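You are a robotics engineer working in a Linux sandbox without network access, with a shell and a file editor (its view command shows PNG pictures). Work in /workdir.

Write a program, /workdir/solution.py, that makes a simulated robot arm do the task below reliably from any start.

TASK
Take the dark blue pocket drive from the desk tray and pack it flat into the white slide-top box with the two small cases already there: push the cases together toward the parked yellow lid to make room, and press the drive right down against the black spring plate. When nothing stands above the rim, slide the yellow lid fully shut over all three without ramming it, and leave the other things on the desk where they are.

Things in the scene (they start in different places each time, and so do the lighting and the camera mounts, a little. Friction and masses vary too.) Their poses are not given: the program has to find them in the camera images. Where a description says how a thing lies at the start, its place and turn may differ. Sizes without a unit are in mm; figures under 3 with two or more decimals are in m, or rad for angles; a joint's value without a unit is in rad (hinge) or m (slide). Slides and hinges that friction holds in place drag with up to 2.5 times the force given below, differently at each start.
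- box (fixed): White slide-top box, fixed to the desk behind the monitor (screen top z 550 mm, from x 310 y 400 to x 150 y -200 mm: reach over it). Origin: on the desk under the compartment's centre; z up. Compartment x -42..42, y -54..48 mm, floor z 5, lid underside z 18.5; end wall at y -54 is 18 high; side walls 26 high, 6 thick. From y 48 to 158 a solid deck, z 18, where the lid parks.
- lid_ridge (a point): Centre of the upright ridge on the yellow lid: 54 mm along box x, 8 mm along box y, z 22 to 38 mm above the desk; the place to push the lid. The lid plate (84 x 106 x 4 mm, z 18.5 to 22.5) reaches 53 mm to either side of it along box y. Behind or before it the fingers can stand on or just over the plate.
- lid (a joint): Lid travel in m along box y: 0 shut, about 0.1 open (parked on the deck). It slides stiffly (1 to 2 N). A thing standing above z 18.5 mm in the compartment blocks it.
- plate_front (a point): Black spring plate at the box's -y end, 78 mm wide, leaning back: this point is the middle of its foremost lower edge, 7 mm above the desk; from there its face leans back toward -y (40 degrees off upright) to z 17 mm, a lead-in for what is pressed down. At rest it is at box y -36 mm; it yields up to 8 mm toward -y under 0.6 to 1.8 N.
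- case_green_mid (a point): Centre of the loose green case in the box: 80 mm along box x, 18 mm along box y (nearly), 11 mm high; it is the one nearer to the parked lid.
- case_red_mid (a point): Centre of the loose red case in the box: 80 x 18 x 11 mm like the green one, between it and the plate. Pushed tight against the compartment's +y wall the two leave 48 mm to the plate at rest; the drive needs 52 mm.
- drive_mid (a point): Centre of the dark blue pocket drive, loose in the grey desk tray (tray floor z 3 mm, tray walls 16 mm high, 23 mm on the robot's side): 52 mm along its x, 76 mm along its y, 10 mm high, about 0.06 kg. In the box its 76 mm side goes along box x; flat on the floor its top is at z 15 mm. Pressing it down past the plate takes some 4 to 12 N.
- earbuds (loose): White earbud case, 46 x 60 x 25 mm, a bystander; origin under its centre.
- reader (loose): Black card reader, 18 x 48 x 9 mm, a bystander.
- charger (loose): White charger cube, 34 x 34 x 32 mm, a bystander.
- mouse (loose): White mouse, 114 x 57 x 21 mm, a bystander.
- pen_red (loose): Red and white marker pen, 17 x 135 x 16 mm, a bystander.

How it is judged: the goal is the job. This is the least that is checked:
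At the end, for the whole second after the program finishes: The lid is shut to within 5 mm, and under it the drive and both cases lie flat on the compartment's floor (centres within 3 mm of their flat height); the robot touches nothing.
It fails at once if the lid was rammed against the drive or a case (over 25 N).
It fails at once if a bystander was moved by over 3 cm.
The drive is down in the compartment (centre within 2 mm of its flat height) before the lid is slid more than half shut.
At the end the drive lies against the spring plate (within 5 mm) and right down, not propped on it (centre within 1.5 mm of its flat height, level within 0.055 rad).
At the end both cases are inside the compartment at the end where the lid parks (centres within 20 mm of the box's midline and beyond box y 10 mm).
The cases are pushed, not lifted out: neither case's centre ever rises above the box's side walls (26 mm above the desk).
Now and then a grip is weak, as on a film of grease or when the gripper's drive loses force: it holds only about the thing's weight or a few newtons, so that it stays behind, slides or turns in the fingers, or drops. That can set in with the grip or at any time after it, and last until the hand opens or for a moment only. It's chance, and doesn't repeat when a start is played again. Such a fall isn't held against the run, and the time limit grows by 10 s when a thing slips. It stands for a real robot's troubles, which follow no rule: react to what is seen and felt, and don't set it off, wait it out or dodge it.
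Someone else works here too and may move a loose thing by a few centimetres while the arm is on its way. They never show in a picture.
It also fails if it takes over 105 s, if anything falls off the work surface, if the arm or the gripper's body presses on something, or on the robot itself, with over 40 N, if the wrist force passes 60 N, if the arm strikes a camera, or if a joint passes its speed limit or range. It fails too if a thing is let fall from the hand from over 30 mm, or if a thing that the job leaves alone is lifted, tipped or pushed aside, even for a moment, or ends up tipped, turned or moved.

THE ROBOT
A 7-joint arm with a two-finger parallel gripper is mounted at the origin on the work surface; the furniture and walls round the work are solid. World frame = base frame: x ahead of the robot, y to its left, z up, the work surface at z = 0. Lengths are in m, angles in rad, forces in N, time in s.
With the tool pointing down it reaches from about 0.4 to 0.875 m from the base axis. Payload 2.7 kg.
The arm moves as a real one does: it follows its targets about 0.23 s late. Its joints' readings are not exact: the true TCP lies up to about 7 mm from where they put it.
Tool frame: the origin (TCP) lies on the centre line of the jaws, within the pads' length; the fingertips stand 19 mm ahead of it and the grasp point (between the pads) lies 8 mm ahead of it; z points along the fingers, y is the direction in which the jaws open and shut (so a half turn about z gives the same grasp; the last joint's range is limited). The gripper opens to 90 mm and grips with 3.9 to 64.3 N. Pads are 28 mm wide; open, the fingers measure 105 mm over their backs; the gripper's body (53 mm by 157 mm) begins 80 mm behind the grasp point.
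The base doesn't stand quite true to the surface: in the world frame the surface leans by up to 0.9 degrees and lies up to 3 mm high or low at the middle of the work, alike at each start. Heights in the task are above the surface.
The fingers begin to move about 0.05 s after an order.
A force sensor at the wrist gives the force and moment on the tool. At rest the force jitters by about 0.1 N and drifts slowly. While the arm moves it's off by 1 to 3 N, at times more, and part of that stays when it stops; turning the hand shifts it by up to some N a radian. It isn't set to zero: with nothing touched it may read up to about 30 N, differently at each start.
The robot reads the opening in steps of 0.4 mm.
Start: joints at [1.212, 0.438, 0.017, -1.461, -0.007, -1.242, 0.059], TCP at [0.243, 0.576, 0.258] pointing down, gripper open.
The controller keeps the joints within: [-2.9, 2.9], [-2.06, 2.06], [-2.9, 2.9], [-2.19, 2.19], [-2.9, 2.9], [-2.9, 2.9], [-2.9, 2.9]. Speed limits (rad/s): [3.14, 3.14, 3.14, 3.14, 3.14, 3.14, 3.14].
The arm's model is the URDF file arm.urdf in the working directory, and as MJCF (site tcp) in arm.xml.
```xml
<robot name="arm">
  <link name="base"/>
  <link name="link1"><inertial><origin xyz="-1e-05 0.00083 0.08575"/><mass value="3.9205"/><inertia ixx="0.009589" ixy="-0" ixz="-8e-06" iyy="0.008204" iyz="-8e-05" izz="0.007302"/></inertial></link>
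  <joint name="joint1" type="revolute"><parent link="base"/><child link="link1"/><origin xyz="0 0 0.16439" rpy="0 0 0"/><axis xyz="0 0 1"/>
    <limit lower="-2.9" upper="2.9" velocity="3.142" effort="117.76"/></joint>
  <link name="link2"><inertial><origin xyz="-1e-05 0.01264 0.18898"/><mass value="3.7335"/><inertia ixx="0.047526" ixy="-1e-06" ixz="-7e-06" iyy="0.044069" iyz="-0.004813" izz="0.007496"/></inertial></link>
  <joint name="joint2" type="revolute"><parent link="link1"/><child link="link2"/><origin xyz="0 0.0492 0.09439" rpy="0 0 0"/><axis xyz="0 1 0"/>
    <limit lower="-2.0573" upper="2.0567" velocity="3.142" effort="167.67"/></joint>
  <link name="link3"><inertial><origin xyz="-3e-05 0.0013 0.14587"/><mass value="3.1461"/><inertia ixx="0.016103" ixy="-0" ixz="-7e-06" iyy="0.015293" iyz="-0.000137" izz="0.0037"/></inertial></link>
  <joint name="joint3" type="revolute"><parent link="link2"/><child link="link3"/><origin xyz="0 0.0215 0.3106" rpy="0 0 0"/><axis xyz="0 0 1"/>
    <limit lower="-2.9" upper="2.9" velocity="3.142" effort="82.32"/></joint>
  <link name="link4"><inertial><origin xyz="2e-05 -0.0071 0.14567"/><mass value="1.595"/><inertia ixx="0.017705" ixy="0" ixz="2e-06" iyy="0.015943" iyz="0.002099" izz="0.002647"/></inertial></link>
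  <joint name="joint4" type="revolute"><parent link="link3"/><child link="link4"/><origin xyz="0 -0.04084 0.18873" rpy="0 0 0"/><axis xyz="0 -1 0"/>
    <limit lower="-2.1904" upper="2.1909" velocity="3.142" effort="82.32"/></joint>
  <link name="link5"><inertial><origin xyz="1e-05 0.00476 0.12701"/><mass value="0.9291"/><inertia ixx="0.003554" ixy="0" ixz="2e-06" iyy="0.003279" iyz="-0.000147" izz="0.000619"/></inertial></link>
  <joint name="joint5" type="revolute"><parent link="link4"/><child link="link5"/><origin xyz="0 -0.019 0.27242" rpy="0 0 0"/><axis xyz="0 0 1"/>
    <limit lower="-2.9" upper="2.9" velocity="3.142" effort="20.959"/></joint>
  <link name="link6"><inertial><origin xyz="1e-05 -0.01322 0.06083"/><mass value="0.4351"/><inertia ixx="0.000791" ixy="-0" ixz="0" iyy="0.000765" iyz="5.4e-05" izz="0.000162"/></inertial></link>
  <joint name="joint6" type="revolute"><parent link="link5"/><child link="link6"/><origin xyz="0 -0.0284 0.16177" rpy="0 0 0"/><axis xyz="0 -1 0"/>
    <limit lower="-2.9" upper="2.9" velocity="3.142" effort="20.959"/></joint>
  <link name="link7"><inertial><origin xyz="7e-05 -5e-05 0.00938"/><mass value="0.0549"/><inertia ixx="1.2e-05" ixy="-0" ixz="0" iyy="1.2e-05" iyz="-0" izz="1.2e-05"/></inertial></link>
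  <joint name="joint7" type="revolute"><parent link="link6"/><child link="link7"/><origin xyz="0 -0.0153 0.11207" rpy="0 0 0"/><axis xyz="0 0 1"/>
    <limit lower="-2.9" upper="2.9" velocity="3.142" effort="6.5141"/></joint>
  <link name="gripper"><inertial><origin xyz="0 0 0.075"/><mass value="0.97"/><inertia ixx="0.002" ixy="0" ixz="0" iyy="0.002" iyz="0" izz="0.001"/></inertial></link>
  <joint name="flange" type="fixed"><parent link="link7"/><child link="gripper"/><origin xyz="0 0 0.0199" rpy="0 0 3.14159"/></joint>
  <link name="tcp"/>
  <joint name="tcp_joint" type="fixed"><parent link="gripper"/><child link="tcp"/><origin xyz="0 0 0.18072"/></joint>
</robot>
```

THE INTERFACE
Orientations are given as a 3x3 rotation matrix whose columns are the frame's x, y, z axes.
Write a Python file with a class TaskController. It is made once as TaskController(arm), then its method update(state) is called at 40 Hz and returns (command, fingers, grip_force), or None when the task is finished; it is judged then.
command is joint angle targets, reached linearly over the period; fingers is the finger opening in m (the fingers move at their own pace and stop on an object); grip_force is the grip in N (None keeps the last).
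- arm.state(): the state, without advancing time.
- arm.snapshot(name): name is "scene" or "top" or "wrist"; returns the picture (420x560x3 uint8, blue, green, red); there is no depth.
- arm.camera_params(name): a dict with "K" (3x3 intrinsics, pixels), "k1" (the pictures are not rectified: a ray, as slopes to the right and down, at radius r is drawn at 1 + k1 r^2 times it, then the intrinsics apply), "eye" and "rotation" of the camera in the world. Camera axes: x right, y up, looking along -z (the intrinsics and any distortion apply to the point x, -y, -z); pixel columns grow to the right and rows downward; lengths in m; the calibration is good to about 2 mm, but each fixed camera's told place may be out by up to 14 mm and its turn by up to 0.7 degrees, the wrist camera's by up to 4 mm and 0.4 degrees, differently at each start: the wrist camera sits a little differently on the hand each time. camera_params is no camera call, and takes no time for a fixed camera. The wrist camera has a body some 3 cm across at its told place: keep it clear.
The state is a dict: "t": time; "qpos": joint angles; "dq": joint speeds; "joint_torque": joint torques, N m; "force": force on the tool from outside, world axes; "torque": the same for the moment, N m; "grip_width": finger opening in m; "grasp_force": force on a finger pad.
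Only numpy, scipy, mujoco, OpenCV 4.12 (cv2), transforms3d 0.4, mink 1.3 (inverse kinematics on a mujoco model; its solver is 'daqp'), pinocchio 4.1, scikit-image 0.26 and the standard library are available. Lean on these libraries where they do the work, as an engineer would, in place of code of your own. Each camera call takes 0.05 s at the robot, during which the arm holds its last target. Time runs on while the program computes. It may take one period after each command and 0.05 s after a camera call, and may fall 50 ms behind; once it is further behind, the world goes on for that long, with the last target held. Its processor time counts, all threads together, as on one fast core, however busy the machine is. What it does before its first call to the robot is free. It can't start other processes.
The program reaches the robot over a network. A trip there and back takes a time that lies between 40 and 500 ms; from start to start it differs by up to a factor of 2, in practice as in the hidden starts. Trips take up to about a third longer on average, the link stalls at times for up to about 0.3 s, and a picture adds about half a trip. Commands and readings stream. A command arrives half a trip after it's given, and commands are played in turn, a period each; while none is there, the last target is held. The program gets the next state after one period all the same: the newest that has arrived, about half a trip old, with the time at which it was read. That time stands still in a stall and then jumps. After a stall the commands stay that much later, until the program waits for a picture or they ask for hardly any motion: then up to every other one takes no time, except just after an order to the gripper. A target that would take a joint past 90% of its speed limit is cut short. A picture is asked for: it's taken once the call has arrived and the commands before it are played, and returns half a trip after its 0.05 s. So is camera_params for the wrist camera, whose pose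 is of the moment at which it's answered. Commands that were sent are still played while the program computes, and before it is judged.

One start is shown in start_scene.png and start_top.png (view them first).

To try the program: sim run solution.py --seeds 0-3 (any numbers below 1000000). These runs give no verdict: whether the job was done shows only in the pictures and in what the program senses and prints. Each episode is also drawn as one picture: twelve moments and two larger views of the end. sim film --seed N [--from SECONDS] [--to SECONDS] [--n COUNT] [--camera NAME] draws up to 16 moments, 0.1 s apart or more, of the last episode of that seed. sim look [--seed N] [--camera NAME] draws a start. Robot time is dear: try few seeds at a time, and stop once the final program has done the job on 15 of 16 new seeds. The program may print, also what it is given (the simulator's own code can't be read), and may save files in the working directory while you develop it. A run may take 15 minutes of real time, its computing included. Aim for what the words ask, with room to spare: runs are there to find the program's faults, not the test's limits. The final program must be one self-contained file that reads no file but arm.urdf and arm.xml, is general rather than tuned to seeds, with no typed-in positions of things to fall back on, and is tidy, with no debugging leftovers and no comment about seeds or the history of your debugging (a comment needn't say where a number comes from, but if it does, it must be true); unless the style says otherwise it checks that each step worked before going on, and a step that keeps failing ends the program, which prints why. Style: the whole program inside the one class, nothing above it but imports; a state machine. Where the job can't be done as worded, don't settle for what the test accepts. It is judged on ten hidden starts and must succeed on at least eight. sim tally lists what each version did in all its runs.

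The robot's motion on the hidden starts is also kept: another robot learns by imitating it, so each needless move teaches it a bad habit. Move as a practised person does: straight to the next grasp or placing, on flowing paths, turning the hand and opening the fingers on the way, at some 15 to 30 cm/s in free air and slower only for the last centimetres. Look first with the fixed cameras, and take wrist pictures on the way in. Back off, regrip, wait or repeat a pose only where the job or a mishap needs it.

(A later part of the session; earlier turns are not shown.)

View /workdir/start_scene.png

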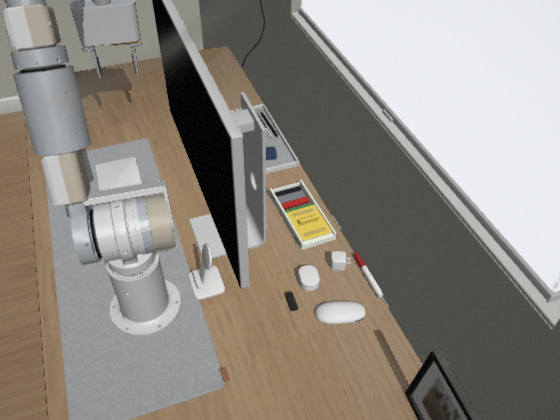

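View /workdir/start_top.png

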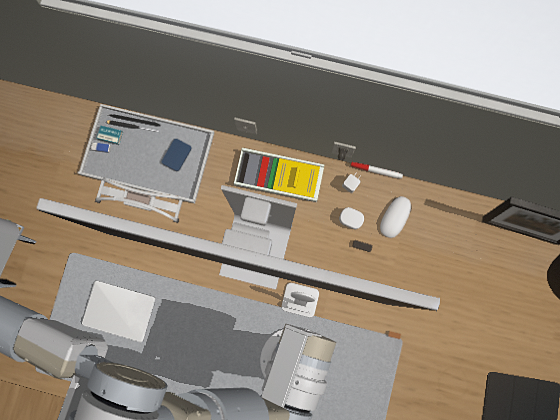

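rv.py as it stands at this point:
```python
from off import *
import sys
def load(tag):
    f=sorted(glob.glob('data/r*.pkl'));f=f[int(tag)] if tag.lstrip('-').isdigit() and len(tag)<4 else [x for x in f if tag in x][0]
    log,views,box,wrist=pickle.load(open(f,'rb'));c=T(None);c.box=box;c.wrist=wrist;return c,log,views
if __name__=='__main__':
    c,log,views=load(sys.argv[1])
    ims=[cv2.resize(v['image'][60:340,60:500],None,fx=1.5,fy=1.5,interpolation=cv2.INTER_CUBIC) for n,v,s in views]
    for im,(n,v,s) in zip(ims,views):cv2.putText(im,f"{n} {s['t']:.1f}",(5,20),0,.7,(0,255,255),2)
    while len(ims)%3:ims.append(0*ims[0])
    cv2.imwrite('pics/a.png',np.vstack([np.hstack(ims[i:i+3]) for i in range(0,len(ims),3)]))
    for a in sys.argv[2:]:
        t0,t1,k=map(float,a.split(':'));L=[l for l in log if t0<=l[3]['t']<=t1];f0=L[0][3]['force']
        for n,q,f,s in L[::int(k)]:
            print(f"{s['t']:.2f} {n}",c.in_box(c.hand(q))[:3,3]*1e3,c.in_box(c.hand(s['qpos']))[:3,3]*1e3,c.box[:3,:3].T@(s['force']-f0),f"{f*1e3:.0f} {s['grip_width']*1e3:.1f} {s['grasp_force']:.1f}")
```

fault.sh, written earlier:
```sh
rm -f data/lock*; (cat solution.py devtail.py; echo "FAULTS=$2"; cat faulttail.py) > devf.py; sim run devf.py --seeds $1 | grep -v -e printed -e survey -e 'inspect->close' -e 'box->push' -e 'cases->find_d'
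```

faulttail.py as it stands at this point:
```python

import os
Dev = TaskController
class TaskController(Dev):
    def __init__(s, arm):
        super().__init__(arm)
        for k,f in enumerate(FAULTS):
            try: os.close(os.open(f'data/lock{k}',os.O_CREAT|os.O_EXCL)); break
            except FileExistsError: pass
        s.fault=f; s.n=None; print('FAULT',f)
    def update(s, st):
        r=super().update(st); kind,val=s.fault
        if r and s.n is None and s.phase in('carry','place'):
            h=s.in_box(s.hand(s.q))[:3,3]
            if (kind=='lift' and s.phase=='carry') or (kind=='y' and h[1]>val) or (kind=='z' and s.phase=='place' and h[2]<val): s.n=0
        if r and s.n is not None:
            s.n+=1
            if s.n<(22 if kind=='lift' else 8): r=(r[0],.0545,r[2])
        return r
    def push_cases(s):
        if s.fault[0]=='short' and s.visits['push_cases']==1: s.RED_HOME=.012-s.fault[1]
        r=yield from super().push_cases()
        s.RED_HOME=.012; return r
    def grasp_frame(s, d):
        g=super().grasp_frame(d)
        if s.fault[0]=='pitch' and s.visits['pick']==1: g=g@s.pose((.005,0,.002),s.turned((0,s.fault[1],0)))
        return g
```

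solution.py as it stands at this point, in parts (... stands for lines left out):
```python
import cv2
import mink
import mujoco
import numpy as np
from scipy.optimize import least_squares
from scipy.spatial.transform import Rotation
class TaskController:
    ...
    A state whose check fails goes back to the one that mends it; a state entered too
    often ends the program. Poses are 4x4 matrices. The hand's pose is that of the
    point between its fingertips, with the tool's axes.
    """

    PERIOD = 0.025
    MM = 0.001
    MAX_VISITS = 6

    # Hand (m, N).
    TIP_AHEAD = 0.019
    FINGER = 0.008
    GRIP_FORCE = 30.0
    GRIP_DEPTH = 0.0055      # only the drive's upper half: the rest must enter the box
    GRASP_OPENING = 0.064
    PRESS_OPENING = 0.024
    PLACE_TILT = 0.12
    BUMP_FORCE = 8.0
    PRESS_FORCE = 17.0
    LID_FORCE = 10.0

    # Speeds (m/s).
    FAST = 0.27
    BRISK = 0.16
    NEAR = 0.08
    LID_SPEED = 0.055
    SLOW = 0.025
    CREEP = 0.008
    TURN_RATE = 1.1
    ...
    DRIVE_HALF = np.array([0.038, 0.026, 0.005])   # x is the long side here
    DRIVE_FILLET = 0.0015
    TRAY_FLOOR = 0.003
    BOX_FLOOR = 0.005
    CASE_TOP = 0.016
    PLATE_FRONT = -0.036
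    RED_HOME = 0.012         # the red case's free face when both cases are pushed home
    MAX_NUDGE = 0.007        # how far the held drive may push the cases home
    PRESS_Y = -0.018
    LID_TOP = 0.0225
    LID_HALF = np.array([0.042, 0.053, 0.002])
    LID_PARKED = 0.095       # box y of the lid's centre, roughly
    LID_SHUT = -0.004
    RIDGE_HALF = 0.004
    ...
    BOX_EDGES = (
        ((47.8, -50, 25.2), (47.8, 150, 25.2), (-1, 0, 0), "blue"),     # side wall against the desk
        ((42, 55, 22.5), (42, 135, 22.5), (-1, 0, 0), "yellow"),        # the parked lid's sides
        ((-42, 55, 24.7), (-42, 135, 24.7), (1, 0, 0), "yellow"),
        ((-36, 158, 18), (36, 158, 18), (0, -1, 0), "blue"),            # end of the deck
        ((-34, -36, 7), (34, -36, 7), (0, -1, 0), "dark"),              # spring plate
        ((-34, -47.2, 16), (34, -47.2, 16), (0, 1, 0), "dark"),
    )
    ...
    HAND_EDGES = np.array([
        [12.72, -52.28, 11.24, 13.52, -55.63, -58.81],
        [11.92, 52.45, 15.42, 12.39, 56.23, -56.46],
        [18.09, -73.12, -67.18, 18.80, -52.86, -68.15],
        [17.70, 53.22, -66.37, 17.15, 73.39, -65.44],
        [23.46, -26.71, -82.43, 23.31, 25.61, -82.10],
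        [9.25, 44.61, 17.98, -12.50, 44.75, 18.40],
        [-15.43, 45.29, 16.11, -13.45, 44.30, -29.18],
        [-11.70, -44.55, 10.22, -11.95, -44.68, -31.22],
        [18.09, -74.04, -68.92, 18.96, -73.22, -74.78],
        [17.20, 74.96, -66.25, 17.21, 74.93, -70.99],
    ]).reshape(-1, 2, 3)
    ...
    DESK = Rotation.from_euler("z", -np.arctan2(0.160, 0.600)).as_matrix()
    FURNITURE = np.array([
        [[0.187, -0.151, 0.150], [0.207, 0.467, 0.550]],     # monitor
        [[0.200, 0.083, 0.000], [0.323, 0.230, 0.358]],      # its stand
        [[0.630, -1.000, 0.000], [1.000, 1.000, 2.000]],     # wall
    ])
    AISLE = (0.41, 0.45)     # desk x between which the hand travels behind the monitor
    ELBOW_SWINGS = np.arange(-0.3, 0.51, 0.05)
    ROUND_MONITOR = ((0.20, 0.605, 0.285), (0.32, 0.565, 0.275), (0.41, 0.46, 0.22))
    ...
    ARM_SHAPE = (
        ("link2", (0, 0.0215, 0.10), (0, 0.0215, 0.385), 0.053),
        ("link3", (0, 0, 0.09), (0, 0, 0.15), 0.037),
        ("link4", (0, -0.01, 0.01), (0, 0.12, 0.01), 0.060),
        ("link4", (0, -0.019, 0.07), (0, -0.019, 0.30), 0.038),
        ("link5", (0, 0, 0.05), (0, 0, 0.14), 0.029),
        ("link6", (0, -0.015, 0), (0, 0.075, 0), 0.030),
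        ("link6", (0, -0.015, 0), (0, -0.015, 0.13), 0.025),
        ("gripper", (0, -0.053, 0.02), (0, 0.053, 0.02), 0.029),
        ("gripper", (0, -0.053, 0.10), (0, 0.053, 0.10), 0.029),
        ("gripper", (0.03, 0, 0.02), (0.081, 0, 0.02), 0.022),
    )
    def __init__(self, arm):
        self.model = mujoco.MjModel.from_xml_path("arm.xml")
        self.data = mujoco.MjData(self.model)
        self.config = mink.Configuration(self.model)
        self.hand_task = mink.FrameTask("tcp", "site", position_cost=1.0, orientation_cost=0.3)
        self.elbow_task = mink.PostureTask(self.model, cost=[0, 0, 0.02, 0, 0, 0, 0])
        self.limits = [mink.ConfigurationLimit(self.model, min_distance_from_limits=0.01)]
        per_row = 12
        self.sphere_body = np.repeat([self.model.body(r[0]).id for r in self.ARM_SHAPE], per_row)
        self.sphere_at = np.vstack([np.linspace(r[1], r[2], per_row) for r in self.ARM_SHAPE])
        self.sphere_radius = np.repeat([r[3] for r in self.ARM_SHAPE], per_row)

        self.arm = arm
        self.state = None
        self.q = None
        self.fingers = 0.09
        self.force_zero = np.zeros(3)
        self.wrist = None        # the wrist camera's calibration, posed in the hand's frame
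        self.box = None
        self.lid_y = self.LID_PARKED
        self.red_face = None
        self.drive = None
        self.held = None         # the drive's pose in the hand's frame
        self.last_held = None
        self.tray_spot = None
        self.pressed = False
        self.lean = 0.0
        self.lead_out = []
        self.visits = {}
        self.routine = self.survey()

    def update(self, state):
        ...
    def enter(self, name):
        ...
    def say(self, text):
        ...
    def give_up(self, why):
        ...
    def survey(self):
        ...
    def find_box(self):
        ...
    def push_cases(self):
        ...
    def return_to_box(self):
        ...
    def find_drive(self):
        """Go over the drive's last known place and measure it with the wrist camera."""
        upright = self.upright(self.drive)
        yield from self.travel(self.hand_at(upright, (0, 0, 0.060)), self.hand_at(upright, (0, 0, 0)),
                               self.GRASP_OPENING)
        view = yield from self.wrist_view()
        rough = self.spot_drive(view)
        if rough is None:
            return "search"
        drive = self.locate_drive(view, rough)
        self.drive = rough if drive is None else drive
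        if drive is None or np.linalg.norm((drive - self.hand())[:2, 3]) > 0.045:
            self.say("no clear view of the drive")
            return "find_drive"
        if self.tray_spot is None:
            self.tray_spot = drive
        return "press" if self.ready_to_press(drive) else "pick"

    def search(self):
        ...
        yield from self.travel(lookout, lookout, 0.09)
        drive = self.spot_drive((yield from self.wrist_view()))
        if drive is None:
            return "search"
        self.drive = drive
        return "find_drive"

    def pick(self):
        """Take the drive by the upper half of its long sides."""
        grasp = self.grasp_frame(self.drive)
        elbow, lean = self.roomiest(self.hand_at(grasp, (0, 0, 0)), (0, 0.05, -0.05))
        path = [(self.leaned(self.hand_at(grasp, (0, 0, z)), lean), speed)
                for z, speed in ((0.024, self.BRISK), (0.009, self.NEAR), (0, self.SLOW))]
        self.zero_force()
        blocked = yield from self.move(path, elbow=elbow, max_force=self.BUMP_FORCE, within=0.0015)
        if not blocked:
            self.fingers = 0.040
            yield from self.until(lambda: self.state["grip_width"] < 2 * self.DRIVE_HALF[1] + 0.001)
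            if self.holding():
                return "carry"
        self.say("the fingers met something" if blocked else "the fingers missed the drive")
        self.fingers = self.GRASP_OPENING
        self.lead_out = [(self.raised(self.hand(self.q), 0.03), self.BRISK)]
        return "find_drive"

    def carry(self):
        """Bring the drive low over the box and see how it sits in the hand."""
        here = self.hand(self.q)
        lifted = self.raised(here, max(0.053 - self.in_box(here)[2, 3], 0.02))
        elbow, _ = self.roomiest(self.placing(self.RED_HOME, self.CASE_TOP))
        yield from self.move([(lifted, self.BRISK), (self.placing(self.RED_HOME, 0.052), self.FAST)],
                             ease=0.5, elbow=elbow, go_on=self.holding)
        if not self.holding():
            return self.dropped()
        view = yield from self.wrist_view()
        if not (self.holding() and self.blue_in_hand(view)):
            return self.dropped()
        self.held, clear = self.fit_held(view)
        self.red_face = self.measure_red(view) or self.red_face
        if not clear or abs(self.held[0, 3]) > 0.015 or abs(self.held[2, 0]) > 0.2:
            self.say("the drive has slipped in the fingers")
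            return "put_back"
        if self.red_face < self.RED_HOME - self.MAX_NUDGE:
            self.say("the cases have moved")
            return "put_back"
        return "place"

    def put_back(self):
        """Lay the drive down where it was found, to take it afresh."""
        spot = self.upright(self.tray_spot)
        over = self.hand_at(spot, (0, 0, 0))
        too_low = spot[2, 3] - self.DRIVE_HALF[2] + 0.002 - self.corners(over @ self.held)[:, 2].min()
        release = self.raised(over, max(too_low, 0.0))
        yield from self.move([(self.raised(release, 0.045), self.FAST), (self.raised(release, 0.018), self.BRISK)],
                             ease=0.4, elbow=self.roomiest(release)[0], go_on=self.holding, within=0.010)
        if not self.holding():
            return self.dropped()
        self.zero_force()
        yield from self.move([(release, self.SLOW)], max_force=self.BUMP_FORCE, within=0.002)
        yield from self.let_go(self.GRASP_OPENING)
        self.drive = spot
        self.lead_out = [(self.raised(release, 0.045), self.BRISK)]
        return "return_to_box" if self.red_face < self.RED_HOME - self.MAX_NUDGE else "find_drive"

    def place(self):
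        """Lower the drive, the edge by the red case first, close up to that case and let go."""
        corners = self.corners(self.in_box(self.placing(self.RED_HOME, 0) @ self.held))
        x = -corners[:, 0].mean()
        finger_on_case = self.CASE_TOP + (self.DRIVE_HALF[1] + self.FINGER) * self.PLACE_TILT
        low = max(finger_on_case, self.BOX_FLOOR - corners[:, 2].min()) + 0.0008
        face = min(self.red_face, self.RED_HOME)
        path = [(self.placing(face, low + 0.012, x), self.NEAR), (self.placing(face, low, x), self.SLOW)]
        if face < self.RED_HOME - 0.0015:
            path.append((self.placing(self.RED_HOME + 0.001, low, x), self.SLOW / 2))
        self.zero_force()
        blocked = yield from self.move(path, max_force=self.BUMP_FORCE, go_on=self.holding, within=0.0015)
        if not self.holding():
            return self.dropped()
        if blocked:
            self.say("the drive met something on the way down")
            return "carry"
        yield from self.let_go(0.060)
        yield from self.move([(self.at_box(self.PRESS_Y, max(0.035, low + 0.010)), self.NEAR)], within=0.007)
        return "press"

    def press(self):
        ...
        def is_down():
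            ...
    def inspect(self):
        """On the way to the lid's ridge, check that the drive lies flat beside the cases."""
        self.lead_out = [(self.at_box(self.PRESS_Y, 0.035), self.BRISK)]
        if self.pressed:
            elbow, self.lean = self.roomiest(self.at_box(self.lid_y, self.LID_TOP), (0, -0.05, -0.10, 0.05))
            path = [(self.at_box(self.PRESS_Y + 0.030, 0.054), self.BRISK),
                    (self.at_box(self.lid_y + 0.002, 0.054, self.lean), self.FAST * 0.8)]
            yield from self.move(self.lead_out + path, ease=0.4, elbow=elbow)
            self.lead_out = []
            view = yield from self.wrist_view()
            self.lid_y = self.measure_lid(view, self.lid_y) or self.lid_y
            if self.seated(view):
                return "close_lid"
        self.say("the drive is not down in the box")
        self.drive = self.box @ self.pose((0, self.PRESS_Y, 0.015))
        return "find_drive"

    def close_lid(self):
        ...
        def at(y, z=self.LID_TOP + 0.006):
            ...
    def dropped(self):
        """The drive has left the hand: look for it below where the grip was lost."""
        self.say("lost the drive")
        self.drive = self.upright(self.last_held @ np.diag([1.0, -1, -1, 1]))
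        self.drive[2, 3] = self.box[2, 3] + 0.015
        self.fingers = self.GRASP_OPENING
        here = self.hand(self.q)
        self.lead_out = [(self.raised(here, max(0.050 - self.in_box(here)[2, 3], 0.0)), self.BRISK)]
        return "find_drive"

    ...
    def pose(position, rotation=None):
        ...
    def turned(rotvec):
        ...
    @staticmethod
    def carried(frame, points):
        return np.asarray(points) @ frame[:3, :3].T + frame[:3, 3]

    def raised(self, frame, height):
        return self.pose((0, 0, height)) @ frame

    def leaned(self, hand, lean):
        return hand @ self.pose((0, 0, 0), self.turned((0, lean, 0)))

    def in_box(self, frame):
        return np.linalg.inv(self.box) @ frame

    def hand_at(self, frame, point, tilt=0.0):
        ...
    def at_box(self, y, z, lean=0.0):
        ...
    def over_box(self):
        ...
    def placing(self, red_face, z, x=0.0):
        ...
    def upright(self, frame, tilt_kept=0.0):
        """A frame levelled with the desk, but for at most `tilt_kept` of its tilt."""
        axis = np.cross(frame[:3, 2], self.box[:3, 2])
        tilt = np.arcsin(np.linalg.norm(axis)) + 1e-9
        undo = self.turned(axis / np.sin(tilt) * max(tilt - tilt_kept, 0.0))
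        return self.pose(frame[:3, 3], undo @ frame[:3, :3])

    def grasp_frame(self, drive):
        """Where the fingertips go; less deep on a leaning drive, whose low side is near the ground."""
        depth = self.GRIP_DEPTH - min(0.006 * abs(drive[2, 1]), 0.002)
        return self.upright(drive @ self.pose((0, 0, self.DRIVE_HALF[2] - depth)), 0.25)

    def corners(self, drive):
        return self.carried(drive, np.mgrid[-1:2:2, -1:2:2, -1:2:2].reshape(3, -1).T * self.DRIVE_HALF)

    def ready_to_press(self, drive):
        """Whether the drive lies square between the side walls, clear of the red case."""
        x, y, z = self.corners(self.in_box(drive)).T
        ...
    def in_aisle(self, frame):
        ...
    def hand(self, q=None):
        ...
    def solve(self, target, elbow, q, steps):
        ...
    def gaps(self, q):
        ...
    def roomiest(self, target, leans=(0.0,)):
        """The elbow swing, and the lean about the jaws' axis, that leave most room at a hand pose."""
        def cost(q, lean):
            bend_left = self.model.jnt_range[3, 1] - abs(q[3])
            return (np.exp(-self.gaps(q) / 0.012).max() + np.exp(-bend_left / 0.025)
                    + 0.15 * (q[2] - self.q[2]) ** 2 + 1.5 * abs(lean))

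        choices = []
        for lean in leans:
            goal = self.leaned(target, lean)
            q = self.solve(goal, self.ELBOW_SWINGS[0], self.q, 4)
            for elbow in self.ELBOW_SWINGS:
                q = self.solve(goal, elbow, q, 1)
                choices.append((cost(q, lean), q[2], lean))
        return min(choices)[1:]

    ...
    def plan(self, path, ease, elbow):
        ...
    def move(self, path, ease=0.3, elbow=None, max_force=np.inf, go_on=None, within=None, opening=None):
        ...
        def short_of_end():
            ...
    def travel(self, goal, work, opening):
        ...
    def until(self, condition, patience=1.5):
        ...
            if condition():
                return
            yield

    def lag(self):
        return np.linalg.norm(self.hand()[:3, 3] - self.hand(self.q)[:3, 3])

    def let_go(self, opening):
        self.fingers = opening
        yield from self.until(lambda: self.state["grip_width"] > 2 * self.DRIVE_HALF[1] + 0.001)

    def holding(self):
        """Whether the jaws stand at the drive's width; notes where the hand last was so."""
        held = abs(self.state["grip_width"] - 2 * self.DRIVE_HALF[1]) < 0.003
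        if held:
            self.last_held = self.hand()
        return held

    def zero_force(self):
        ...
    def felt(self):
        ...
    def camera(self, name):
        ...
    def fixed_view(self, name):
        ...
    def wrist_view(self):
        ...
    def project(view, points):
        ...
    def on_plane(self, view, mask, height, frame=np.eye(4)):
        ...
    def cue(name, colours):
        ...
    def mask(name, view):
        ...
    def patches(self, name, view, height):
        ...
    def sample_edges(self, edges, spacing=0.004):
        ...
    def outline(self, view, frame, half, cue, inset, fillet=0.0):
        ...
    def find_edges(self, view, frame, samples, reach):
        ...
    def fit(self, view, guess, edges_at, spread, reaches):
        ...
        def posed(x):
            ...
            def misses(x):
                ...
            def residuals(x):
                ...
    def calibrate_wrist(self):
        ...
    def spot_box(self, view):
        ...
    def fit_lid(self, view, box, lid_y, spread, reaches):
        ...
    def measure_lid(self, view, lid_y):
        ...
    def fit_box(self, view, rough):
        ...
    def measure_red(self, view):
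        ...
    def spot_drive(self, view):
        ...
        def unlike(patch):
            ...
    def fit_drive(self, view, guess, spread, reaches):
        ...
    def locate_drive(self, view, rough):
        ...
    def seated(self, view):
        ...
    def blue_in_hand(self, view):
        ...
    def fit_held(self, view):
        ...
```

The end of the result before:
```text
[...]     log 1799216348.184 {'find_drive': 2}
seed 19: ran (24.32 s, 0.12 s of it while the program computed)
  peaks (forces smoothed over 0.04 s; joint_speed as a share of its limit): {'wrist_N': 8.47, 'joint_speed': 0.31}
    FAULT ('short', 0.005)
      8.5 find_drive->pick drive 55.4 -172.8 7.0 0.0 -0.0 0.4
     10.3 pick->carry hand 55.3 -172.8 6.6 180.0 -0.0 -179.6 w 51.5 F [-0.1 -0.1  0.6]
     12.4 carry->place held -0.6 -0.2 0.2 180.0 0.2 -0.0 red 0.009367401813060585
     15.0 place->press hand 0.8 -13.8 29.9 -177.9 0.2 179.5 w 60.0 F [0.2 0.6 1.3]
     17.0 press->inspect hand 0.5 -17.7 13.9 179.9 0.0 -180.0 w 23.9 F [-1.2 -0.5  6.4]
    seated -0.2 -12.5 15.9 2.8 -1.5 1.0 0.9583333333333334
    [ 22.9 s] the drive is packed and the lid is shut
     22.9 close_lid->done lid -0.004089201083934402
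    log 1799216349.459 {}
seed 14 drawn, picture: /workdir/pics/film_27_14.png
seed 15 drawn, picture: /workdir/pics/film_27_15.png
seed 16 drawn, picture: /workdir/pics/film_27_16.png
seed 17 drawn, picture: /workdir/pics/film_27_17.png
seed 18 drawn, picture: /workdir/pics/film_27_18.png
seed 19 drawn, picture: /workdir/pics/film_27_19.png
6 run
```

```bash
cd /workdir; python rv.py 324.698 15.4:16.6:2
```

View /workdir/pics/a.png

```text
15.41 pick [  2.91 -85.1   34.13] [  1.54 -59.74  72.25] [0. 0. 0.] 64 64.0 0.0
15.45 pick [  2.93 -84.75  30.05] [  2.34 -62.62  69.99] [-0.05 -0.63 -1.19] 64 64.0 0.0
15.50 pick [  2.92 -83.91  26.52] [  3.41 -66.85  66.25] [-0.01 -0.61  0.14] 64 64.0 0.0
15.54 pick [  2.91 -83.19  23.72] [  4.07 -70.43  62.45] [0.41 0.12 0.08] 64 64.0 0.0
15.59 pick [  2.9  -82.69  21.76] [  4.66 -74.77  57.3 ] [ 0.18 -1.8  -0.4 ] 64 64.0 0.0
15.64 pick [  2.89 -82.33  20.36] [  5.11 -79.16  51.78] [-0.14 -2.29  0.04] 64 64.0 0.0
15.70 pick [  2.89 -82.02  19.14] [  5.62 -83.74  45.28] [-0.29 -2.1  -1.76] 64 64.0 0.0
15.75 pick [  2.88 -81.71  17.93] [  6.01 -86.54  40.03] [ 0.02 -2.6  -1.25] 64 64.0 0.0
15.80 pick [  2.88 -81.41  16.72] [  6.34 -88.11  35.26] [ 0.03 -2.87 -1.87] 64 64.0 0.0
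15.85 pick [  2.87 -81.13  15.63] [  6.49 -88.47  31.17] [ 0.8  -2.48 -2.06] 64 64.0 0.0
15.90 pick [  2.87 -80.92  14.83] [  6.2  -87.61  27.87] [-0.34 -2.57 -1.32] 64 64.0 0.0
15.93 pick [  2.87 -80.82  14.42] [  5.97 -86.86  26.53] [-0.56 -1.83 -1.96] 64 64.0 0.0
16.00 find_drive [  5.82 -85.14  25.42] [  5.42 -84.95  23.98] [ 7.55 -5.02 25.12] 64 64.0 13.3
16.04 find_drive [  5.82 -85.14  25.53] [  5.42 -85.04  23.95] [11.05 -1.6  28.49] 64 64.0 14.8
16.11 find_drive [  5.82 -85.14  26.27] [  5.4  -85.07  23.89] [14.62 -1.29 41.53] 64 64.0 21.5
16.15 find_drive [  5.81 -85.13  28.38] [  5.39 -85.1   23.86] [16.38 -1.27 47.32] 64 64.0 24.2
16.20 find_drive [  5.8  -85.12  32.38] [  5.38 -85.12  23.82] [18.03 -1.12 52.94] 64 64.0 27.0
16.25 find_drive [  5.77 -85.07  38.15] [  5.38 -85.11  23.8 ] [17.52 -0.04 52.69] 64 63.7 27.0
16.30 find_drive [  5.67 -84.91  44.88] [  5.4  -85.14  23.85] [16.47 -1.38 48.  ] 64 63.7 24.7
16.35 find_drive [  5.44 -84.55  51.47] [  5.4  -85.11  23.96] [14.68 -2.62 37.38] 64 64.0 19.3
16.38 find_drive [  5.07 -83.93  57.19] [  5.37 -85.09  24.04] [12.97 -3.27 31.19] 64 64.0 16.2
16.44 find_drive [  4.56 -83.07  61.97] [  5.36 -85.06  24.28] [ 7.73 -4.46 12.77] 64 64.0 7.0
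16.49 find_drive [  4.   -82.13  65.89] [  5.15 -84.72  24.71] [-0.96 -2.03 -1.75] 64 64.0 0.0
16.55 find_drive [  3.51 -81.3   68.97] [  5.43 -83.2   26.81] [-0.1  -1.18 -2.03] 64 64.0 0.0
```

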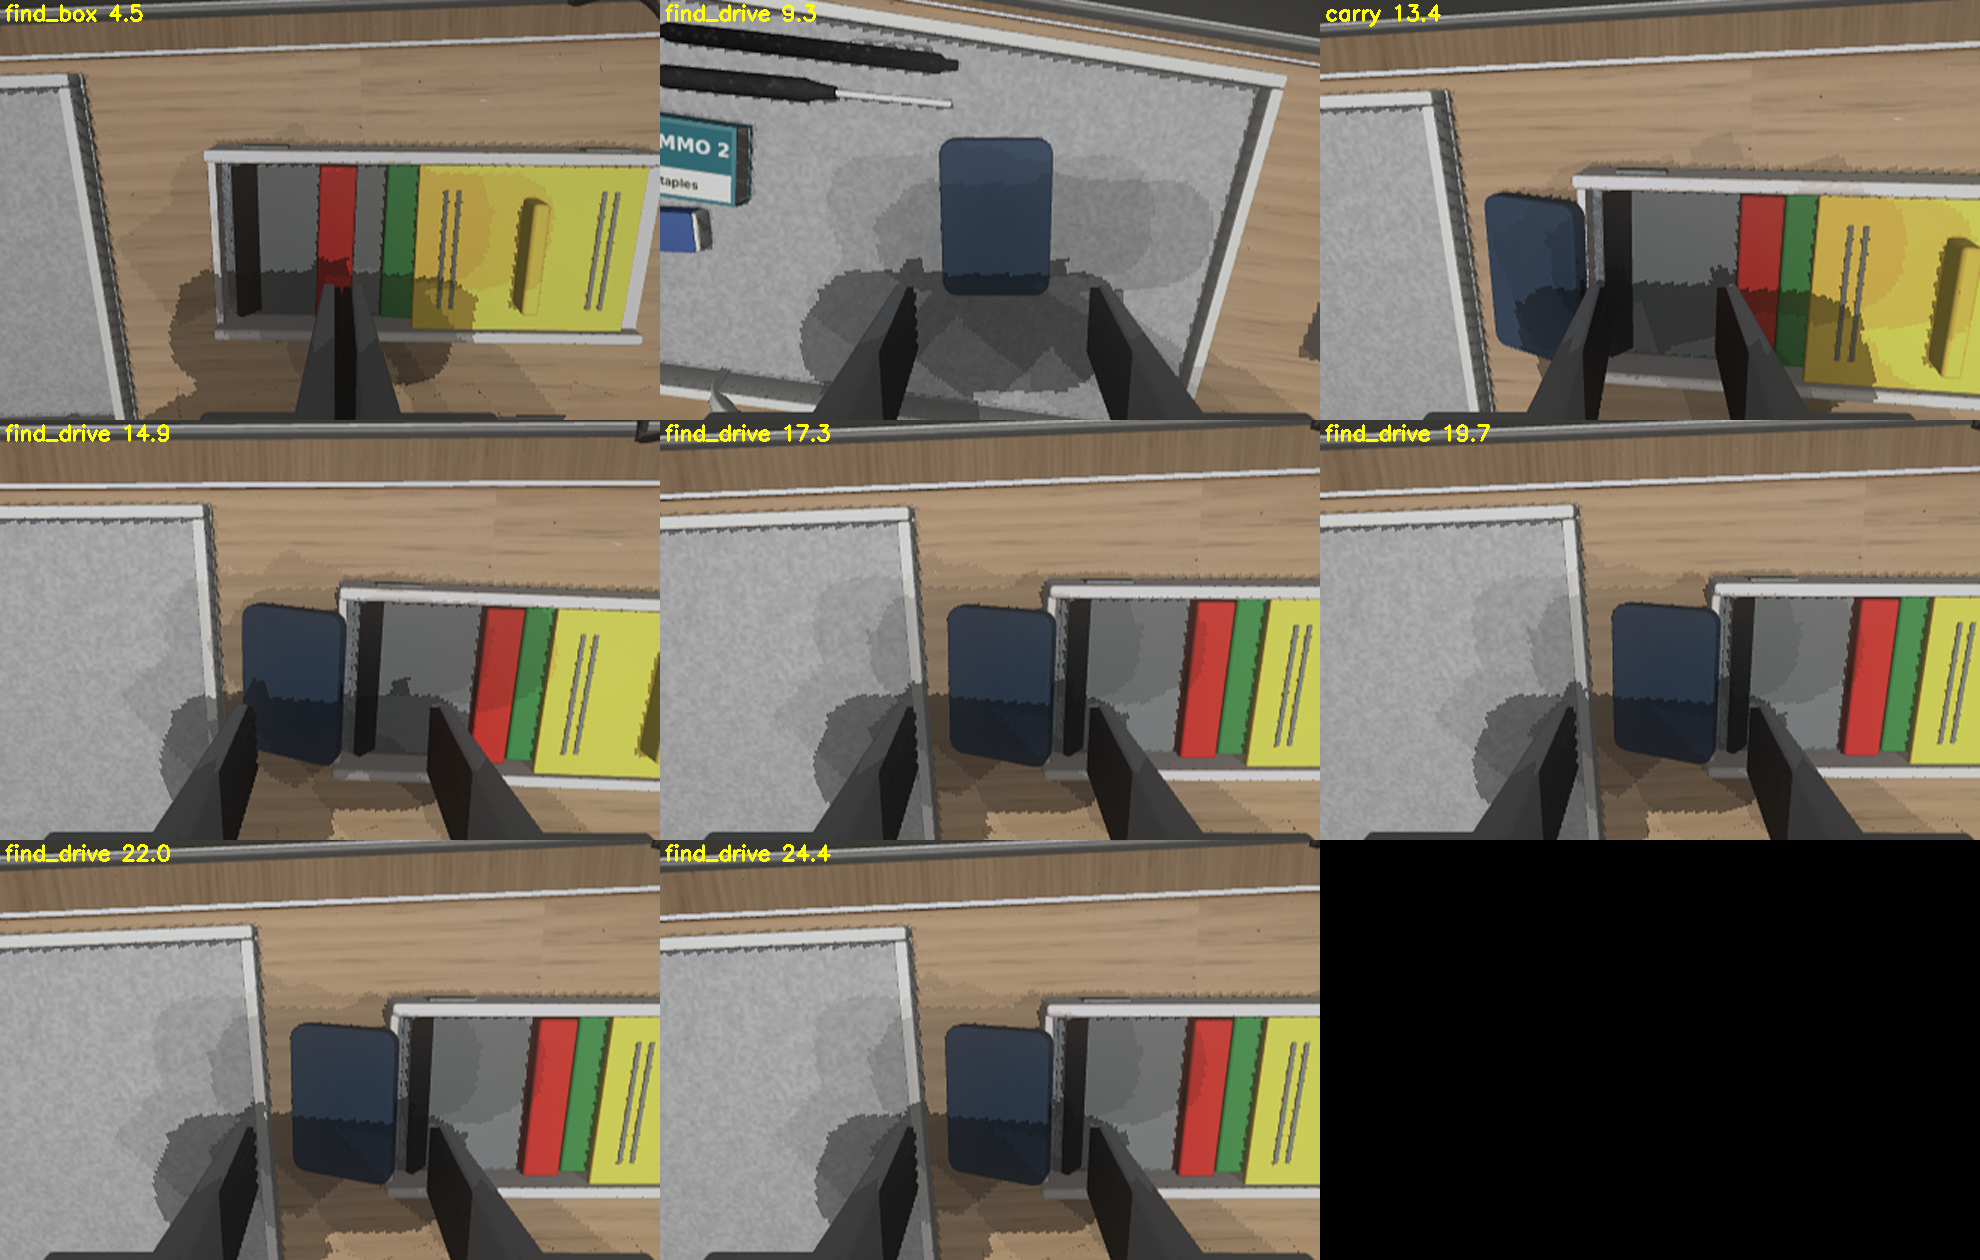

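```bash
cd /workdir; python - <<'E'
s=open('solution.py').read()
def R(a,b):
    global s
    assert s.count(a)==1,a
    s=s.replace(a,b)
i=s.index("    def pick(self)");j=s.index("    def carry(")
s=s[:i]+'''    def pick(self):
        """Take the drive by its upper half. Where the fingers do not fit, try the next grasp."""
        by_ends, slack, depth = self.GRASPS[self.misses % len(self.GRASPS)]
        grasp = self.grasp_frame(self.drive, by_ends, depth)
        elbow, lean, room = self.roomiest(self.hand_at(grasp, (0, 0, 0)), (0, 0.05, -0.05))
        if by_ends and room < 0.005:
            self.misses += 1
            return "pick"
        self.span = 2 * self.DRIVE_HALF[0 if by_ends else 1]
        self.fingers = opening = self.span + slack
        if self.misses == 0 and np.linalg.norm((self.drive - self.tray_spot)[:3, 3]) < 0.015:
            descent = ((0.024, self.BRISK), (0.010, self.NEAR), (0, self.SLOW))
        else:       # it may lie close by a wall: feel the way down from above the walls
            descent = ((0.040, self.BRISK), (0.028, self.NEAR), (0, self.SLOW * 0.7))
        self.zero_force()
        blocked = yield from self.move(
            [(self.leaned(self.hand_at(grasp, (0, 0, z)), lean), speed) for z, speed in descent],
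            elbow=elbow, max_force=self.BUMP_FORCE, within=0.0015)
        if not blocked:
            self.fingers = self.span - 0.012
            yield from self.until(lambda: self.state["grip_width"] < self.span + 0.001)
            if self.holding():
                self.misses = 0
                self.held = np.linalg.inv(self.hand()) @ self.drive
                return "put_back" if by_ends else "carry"
        self.say("the fingers met something" if blocked else "the fingers missed the drive")
        self.misses += 1
        self.fingers = opening
        self.lead_out = [(self.raised(self.hand(self.q), 0.03), self.BRISK)]
        return "find_drive"

'''+s[j:]
R('''        here = self.hand(self.q)
        lifted = self.raised(here, max(0.053 - self.in_box(here)[2, 3], 0.02))
        elbow, _ = self.roomiest(self.placing(self.RED_HOME, self.CASE_TOP))
        yield from self.move([(lifted, self.BRISK), (self.placing(self.RED_HOME, 0.052), self.FAST)],
''','''        elbow = self.roomiest(self.placing(self.RED_HOME, self.CASE_TOP))[0]
        yield from self.move([(self.lifted(), self.BRISK), (self.placing(self.RED_HOME, 0.052), self.FAST)],
''')
i=s.index("    def put_back");j=s.index("    def place(")
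s=s[:i]+'''    def put_back(self):
        """Lay the drive down flat where it was found, to take it afresh."""
        flipped = np.diag([1.0, -1, -1, 1])
        over = self.upright(self.hand(self.q) @ flipped) @ flipped
        over[:3, 3] = self.tray_spot[:3, 3]
        too_low = over[2, 3] - self.DRIVE_HALF[2] + 0.002 - self.corners(over @ self.held)[:, 2].min()
        release = self.raised(over, max(too_low, 0.0))
        yield from self.move([(self.lifted(), self.BRISK), (self.raised(release, 0.045), self.FAST),
                              (self.raised(release, 0.020), self.BRISK)],
                             ease=0.4, elbow=self.roomiest(release)[0], go_on=self.holding, within=0.010)
        if not self.holding():
            return self.dropped()
        self.zero_force()
        yield from self.move([(release, self.SLOW)], max_force=self.BUMP_FORCE, within=0.002)
        yield from self.let_go(0.012)
        self.drive = self.upright(release @ self.held)
        self.lead_out = [(self.raised(release, 0.045), self.BRISK)]
        return "return_to_box" if self.red_face < self.RED_HOME - self.MAX_NUDGE else "find_drive"

'''+s[j:]
R("yield from self.let_go(0.060)","yield from self.let_go(0.008)")
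R('''    def let_go(self, opening):
        self.fingers = opening
        yield from self.until(lambda: self.state["grip_width"] > 2 * self.DRIVE_HALF[1] + 0.001)
''','''    def let_go(self, slack):
        self.fingers = self.span + slack
        yield from self.until(lambda: self.state["grip_width"] > self.span + 0.001)
''')
R('abs(self.state["grip_width"] - 2 * self.DRIVE_HALF[1]) < 0.003','abs(self.state["grip_width"] - self.span) < 0.003')
R('''        self.drive = self.upright(self.last_held @ np.diag([1.0, -1, -1, 1]))
''','''        self.drive = self.upright(self.last_held @ self.held)
''')
R('''        here = self.hand(self.q)
        self.lead_out = [(self.raised(here, max(0.050 - self.in_box(here)[2, 3], 0.0)), self.BRISK)]
''','''        self.lead_out = [(self.lifted(), self.BRISK)]
''')
R('''    def leaned(self''','''    def lifted(self):
        """The hand's pose raised until a held drive passes over the tray's and the box's walls."""
        here = self.hand(self.q)
        return self.raised(here, max(0.053 - self.in_box(here)[2, 3], 0.0))

    def leaned(self''')
i=s.index("    def grasp_frame");j=s.index("    def corners")
s=s[:i]+'''    def grasp_frame(self, drive, by_ends, depth):
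        """Where the fingertips go; less deep on a leaning drive, whose low side is near the ground."""
        depth -= min(0.006 * abs(drive[2, 1]), 0.002)
        turn = self.turned((0, 0, np.pi / 2 if by_ends else 0))
        grasp = drive @ self.pose((0, 0, self.DRIVE_HALF[2] - depth), turn)
        return self.upright(grasp, 0.1 if by_ends else 0.25)

'''+s[j:]
R('''        self.drive = rough if drive is None else drive
''','''        seen = rough if drive is None else drive
        if np.linalg.norm((seen - self.drive)[:2, 3]) > 0.008:
            self.misses = 0
        self.drive = seen
''')
R('''        """The elbow swing, and the lean about the jaws' axis, that leave most room at a hand pose."""
        def cost(q, lean):
            bend_left = self.model.jnt_range[3, 1] - abs(q[3])
            return (np.exp(-self.gaps(q) / 0.012).max() + np.exp(-bend_left / 0.025)
                    + 0.15 * (q[2] - self.q[2]) ** 2 + 1.5 * abs(lean))

''','''        """The elbow swing and the lean about the jaws' axis that leave most room, and that room."""
''')
R("self.ELBOW_SWINGS[0], self.q, 4)","self.ELBOW_SWINGS[0], self.q, 6)")
R('''                choices.append((cost(q, lean), q[2], lean))
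''','''                room, bend_left = self.gaps(q).min(), self.model.jnt_range[3, 1] - abs(q[3])
                cost = (np.exp(-room / 0.012) + np.exp(-bend_left / 0.025)
                        + 0.15 * (q[2] - self.q[2]) ** 2 + 1.5 * abs(lean))
                choices.append((cost, q[2], lean, room))
''')
import re
s=re.sub(r"elbow, _ = (self\.roomiest\(.*\))\n",r"elbow = \1[0]\n",s)
R("elbow, self.lean = self","elbow, self.lean, _ = self")
R("    PRESS_OPENING =","""    # Grasps in the order of trying: by the short ends or not, spare opening, depth.
    GRASPS = ((False, 0.012, GRIP_DEPTH), (True, 0.011, GRIP_DEPTH), (False, 0.005, 0.004), (True, 0.005, 0.004))
    PRESS_OPENING =""")
R("MAX_VISITS = 6","MAX_VISITS = 9")
R("        self.last_held = None\n","        self.span = 0.0          # the drive's size between the jaws\n        self.misses = 0\n        self.last_held = None\n")
open('solution.py','w').write(s)
E
sed -i 's/def grasp_frame(s, d)/def grasp_frame(s, d, *a)/; s/super().grasp_frame(d)/super().grasp_frame(d,*a)/' faulttail.py
sh fault.sh 16 "[('y',-.05)]";sh fault.sh 20-24 "[('y',-.035),('y',-.022),('pitch',.25),('short',.016),('y',-.065)]"
```

```text
seed 16: ran (43.26 s)
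  peaks (forces smoothed over 0.04 s; joint_speed as a share of its limit): {'wrist_N': 32.95, 'joint_speed': 0.35}; upsets: ['drive was moved 20 mm at 2.6 s']
    FAULT ('y', -0.05)
      9.2 find_drive->pick drive 6.1 -232.4 7.1 -0.0 0.0 11.0
     11.0 pick->carry hand 5.5 -233.1 7.2 -179.9 -0.1 -169.0 w 53.0 F [-0.1  0.1  0.2]
    [ 13.3 s] lost the drive
     13.3 carry->find_drive held -0.7 0.6 0.1 -179.9 0.1 180.0 red 0.012
     14.8 find_drive->pick drive 3.1 -80.4 13.0 22.8 0.5 0.2
    [ 16.7 s] the fingers met something
     16.7 pick->find_drive hand 3.9 -84.9 24.4 165.7 -0.4 -179.6 w 64.0 F [-2.2  0.9 12.2]
     18.1 find_drive->pick drive 2.6 -80.5 13.9 22.1 0.5 0.1
     22.1 pick->put_back hand 3.0 -81.7 15.4 179.9 5.7 -89.9 w 75.8 F [ 1.8 -0.7  0.3]
     25.2 put_back->find_drive hand 6.3 -232.8 18.5 -180.0 -0.0 -90.0 w 79.9 F [ 0.1 -0.3  0.9]
     27.6 find_drive->pick drive 6.9 -231.2 6.8 0.0 0.0 -2.8
     29.4 pick->carry hand 7.0 -231.4 6.5 -180.0 -0.0 177.2 w 51.9 F [-0.5  0.1  0.7]
     31.6 carry->place held 0.2 0.4 -0.9 -180.0 1.4 -0.0 red 0.012515720443291007
     33.8 place->press hand 2.6 -14.1 28.7 -178.4 0.4 179.5 w 60.0 F [0.5 0.3 0.3]
     35.7 press->inspect hand 0.8 -17.6 13.9 179.9 0.1 -180.0 w 23.9 F [-2.  -0.1  7.7]
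    seated -1.0 -12.6 15.5 2.1 -0.7 0.5 1.0
    [ 41.9 s] the drive is packed and the lid is shut
     41.9 close_lid->done lid -0.004252008919044814
    log 1799216448.453 {'find_drive': 4, 'pick': 4, 'carry': 2}
seed 16 drawn, picture: /workdir/pics/film_28_16.png
1 run
seed 20: stopped at 31.82 s: the force at the wrist passed 60 N (31.82 s, 0.06 s of it while the program computed)
  peaks (forces smoothed over 0.04 s; joint_speed as a share of its limit): {'wrist_N': 60.82, 'joint_speed': 0.48}; upsets: ['drive was moved 26 mm at 2.7 s']
    FAULT ('y', -0.022)
      9.0 find_drive->pick drive 57.5 -203.2 5.9 -0.0 0.0 12.9
     10.8 pick->carry hand 57.4 -203.3 5.6 -180.0 -0.0 -167.1 w 51.5 F [0.  0.2 0.6]
    [ 13.1 s] lost the drive
     13.1 carry->find_drive held -0.1 0.0 -0.3 -180.0 0.0 -180.0 red 0.012
     14.6 find_drive->pick drive 1.4 -26.4 16.5 -13.8 1.5 0.3
    [ 16.8 s] the fingers met something
     16.8 pick->find_drive hand 2.6 -23.9 24.6 -166.2 -1.4 -179.7 w 64.0 F [-0.8 -0.2 12.9]
     18.5 find_drive->pick drive 1.2 -26.5 17.8 -13.5 2.0 0.3
    [ 21.8 s] the fingers met something
     21.8 pick->find_drive hand 0.8 -24.8 26.2 -179.2 5.7 90.5 w 86.8 F [-1.5 -2.6 15.5]
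     24.8 find_drive->pick drive 1.1 -26.5 18.2 -13.9 1.9 0.3
     27.5 pick->carry hand 1.7 -25.6 20.4 -166.1 -1.8 -179.7 w 52.3 F [-0.3 -0.1  0.3]
    [ 27.9 s] lost the drive
     27.9 carry->find_drive held 0.6 -0.4 2.4 180.0 -0.0 180.0 red 0.012
     29.6 find_drive->pick drive -0.5 -9.1 9.0 -0.0 -0.0 0.3
    [ 31.5 s] the fingers met something
     31.5 pick->find_drive hand -0.6 -8.9 22.5 180.0 0.0 -179.7 w 64.0 F [-2.3  0.2 19.5]
seed 21: ran (37.75 s, 0.05 s of it while the program computed)
  peaks (forces smoothed over 0.04 s; joint_speed as a share of its limit): {'wrist_N': 8.45, 'joint_speed': 0.34}
    FAULT ('short', 0.016)
      8.4 find_drive->pick drive 76.7 -259.4 6.9 0.0 0.0 8.6
     10.0 pick->carry hand 77.3 -260.0 6.7 -180.0 -0.0 -171.3 w 53.0 F [ 0.2  0.3 -0.1]
    [ 12.5 s] the cases have moved
     12.5 carry->put_back held 0.7 -0.2 -0.9 -180.0 0.3 -0.0 red -0.0014478877673406766
     15.5 put_back->return_to_box hand 76.6 -259.6 8.8 -180.0 -0.0 180.0 w 53.4 F [-0.8 -0.9  1.4]
     17.2 return_to_box->find_box hand 10.6 -44.0 82.2 -179.9 -0.1 -179.2 w 0.4 F [-0.7 -1.   2.9]
     22.5 find_drive->pick drive 76.6 -260.3 6.0 0.0 0.0 0.2
     24.1 pick->carry hand 76.5 -260.3 5.7 -180.0 -0.1 -179.8 w 51.9 F [-0.4 -0.3  0.2]
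     26.6 carry->place held 0.2 0.0 -1.2 180.0 0.9 0.1 red 0.011959272171453586
     28.8 place->press hand 2.6 -13.9 29.0 -179.1 0.4 179.5 w 60.0 F [0.4 0.5 0.7]
     30.6 press->inspect hand 0.5 -18.1 13.7 180.0 0.0 -179.9 w 23.9 F [-1.  -0.3  7.3]
    seated -0.6 -13.2 15.3 2.1 -1.4 0.8 0.9791666666666666
    [ 36.4 s] the drive is packed and the lid is shut
     36.4 close_lid->done lid -0.004531859018382739
    log 1799216492.461 {'find_box': 2, 'push_cases': 2, 'find_drive': 2, 'pick': 2, 'carry': 2}
seed 22: ran (25.1 s, 0.05 s of it while the program computed)
  peaks (forces smoothed over 0.04 s; joint_speed as a share of its limit): {'wrist_N': 10.01, 'joint_speed': 0.67}
    FAULT ('pitch', 0.25)
      9.3 find_drive->pick drive -6.9 -222.0 5.7 0.0 0.0 -11.9
     11.2 pick->carry hand -2.1 -223.1 7.4 180.0 -11.5 168.1 w 51.9 F [-0.2  0.3 -0. ]
     13.4 carry->place held 4.6 0.3 -1.4 180.0 -4.8 0.1 red 0.012305345115698111
     15.8 place->press hand 2.9 -14.0 29.5 -179.1 0.2 179.5 w 60.0 F [ 0.3 -0.   1. ]
     17.5 press->inspect hand 0.8 -18.7 14.0 180.0 0.1 -179.9 w 23.9 F [-1.3  0.1  9.1]
    seated 0.0 -13.8 13.9 1.6 -0.7 0.6 1.0
    [ 23.7 s] the drive is packed and the lid is shut
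     23.7 close_lid->done lid -0.0042081225306834225
    log 1799216492.434 {}
seed 23: ran (52.57 s, 0.16 s of it while the program computed)
  peaks (forces smoothed over 0.04 s; joint_speed as a share of its limit): {'wrist_N': 2.66, 'joint_speed': 0.29}; upsets: ['drive was moved 27 mm at 2.5 s']
    FAULT ('y', -0.035)
      9.1 find_drive->pick drive 42.0 -219.3 6.3 -0.0 0.0 7.1
     10.9 pick->carry hand 41.6 -219.9 6.3 -179.9 -0.1 -172.9 w 51.5 F [ 0.4  0.2 -0.6]
    [ 13.4 s] lost the drive
     13.4 carry->find_drive held -0.5 0.5 -0.0 -179.9 0.0 180.0 red 0.012
     14.8 find_drive->pick drive 7.8 -64.1 28.5 38.3 3.1 -1.6
     17.7 pick->carry hand 7.8 -65.0 29.8 165.7 -1.2 177.5 w 53.0 F [-0.2  0.2  0.2]
    [ 18.0 s] lost the drive
     18.0 carry->find_drive held 0.1 0.6 1.5 -156.0 -2.0 179.6 red 0.012
     19.5 find_drive->pick drive 7.3 -63.8 27.6 39.4 3.4 -1.7
     22.4 pick->carry hand 7.4 -64.8 28.8 165.7 -1.3 177.2 w 51.2 F [0.  0.3 0.3]
    [ 22.7 s] lost the drive
     22.7 carry->find_drive held 0.0 0.7 1.5 -154.9 -2.3 179.5 red 0.012
     24.2 find_drive->pick drive 7.4 -63.6 27.7 38.5 3.3 -1.7
     27.1 pick->carry hand 7.4 -64.5 28.9 165.7 -1.3 177.3 w 51.9 F [-0.4 -0.1  0.2]
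    [ 27.4 s] lost the drive
     27.4 carry->find_drive held 0.0 0.6 1.5 -155.8 -2.2 179.5 red 0.012
     28.9 find_drive->pick drive 7.5 -63.4 27.3 38.2 3.2 -1.6
     31.7 pick->carry hand 7.5 -64.4 28.6 165.7 -1.3 177.5 w 51.9 F [-0.  -0.1  0.3]
    [ 32.0 s] lost the drive
     32.0 carry->find_drive held 0.0 0.6 1.5 -156.1 -2.1 179.6 red 0.012
     33.5 find_drive->pick drive 7.6 -63.4 26.9 37.4 4.0 -1.7
     36.4 pick->carry hand 7.6 -64.3 28.2 165.8 -1.6 177.2 w 51.2 F [-0.1 -0.1  0.3]
    [ 36.7 s] lost the drive
     36.7 carry->find_drive held 0.1 0.6 1.5 -156.9 -2.6 179.5 red 0.012
     38.3 find_drive->pick drive 7.4 -63.6 27.1 37.9 3.9 -1.8
     41.3 pick->carry hand 7.4 -64.5 28.4 165.8 -1.6 177.1 w 51.2 F [-0.2 -0.2  0.6]
    [ 41.5 s] lost the drive
     41.5 carry->find_drive held 0.1 0.6 1.5 -156.4 -2.5 179.5 red 0.012
     43.2 find_drive->pick drive 7.0 -63.4 29.8 38.5 3.6 -1.6
     46.0 pick->carry hand 7.1 -64.4 31.1 165.7 -1.4 177.3 w 53.0 F [0.1 0.2 0.4]
    [ 46.4 s] lost the drive
     46.4 carry->find_drive held 0.0 0.6 1.5 -155.8 -2.4 179.5 red 0.012
     47.8 find_drive->pick drive 7.4 -63.5 27.3 38.3 3.1 -1.8
     50.8 pick->carry hand 7.5 -64.5 28.6 165.7 -1.3 177.3 w 53.0 F [ 0.1 -0.3  0. ]
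    [ 51.1 s] lost the drive
     51.1 carry->find_drive held 0.0 0.6 1.4 -156.0 -2.1 179.6 red 0.012
    [ 51.1 s] giving up: step 'find_drive' keeps failing
    log 1799216492.383 {'find_drive': 10, 'pick': 9, 'carry': 9}
seed 24: ran (42.32 s, 0.12 s of it while the program computed)
  peaks (forces smoothed over 0.04 s; joint_speed as a share of its limit): {'wrist_N': 43.34, 'joint_speed': 0.57}; upsets: ['drive was moved 35 mm at 2.7 s']
    FAULT ('y', -0.065)
      9.1 find_drive->pick drive -8.7 -190.0 5.9 -0.0 0.0 -47.6
     10.9 pick->carry hand -8.7 -190.0 5.6 -180.0 -0.0 132.4 w 53.0 F [-0.  -0.3 -0. ]
    [ 12.5 s] lost the drive
     12.5 carry->find_drive held -0.0 0.1 -0.4 -180.0 0.0 180.0 red 0.012
     14.1 find_drive->pick drive -2.4 -93.7 5.7 -0.0 0.0 -14.7
    [ 16.0 s] the fingers met something
     16.0 pick->find_drive hand -2.6 -94.3 17.2 -179.9 0.0 165.2 w 64.0 F [-1.7  1.1 13.2]
     17.2 find_drive->pick drive -2.0 -94.0 4.2 0.0 0.0 -14.6
     21.4 pick->put_back hand -2.0 -94.0 3.9 180.0 -0.0 -104.6 w 75.4 F [-0.7 -0.6  0.7]
     24.4 put_back->find_drive hand -9.3 -189.5 8.2 180.0 0.0 -104.6 w 78.8 F [ 0.3 -0.6  0.9]
     26.8 find_drive->pick drive -8.5 -189.4 7.3 0.0 0.0 -16.6
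     28.5 pick->carry hand -8.4 -189.7 7.0 -180.0 -0.0 163.4 w 51.9 F [0.6 0.5 0. ]
     30.8 carry->place held 0.9 0.2 -3.7 -180.0 4.5 -0.1 red 0.01261398166061373
     33.1 place->press hand 3.8 -14.9 28.7 -179.1 0.5 179.6 w 60.0 F [0.6 0.8 0.5]
     34.8 press->inspect hand 0.5 -17.8 14.0 180.0 0.1 180.0 w 23.9 F [-1.9  0.3  8.4]
    seated -0.4 -12.6 15.2 2.3 -1.3 0.8 1.0
    [ 40.9 s] the drive is packed and the lid is shut
     40.9 close_lid->done lid -0.004193038906572855
    log 1799216517.043 {'find_drive': 4, 'pick': 4, 'carry': 2}
seed 20 drawn, picture: /workdir/pics/film_33_20.png
seed 21 drawn, picture: /workdir/pics/film_33_21.png
seed 22 drawn, picture: /workdir/pics/film_33_22.png
seed 23 drawn, picture: /workdir/pics/film_33_23.png
seed 24 drawn, picture: /workdir/pics/film_33_24.png
5 run
```

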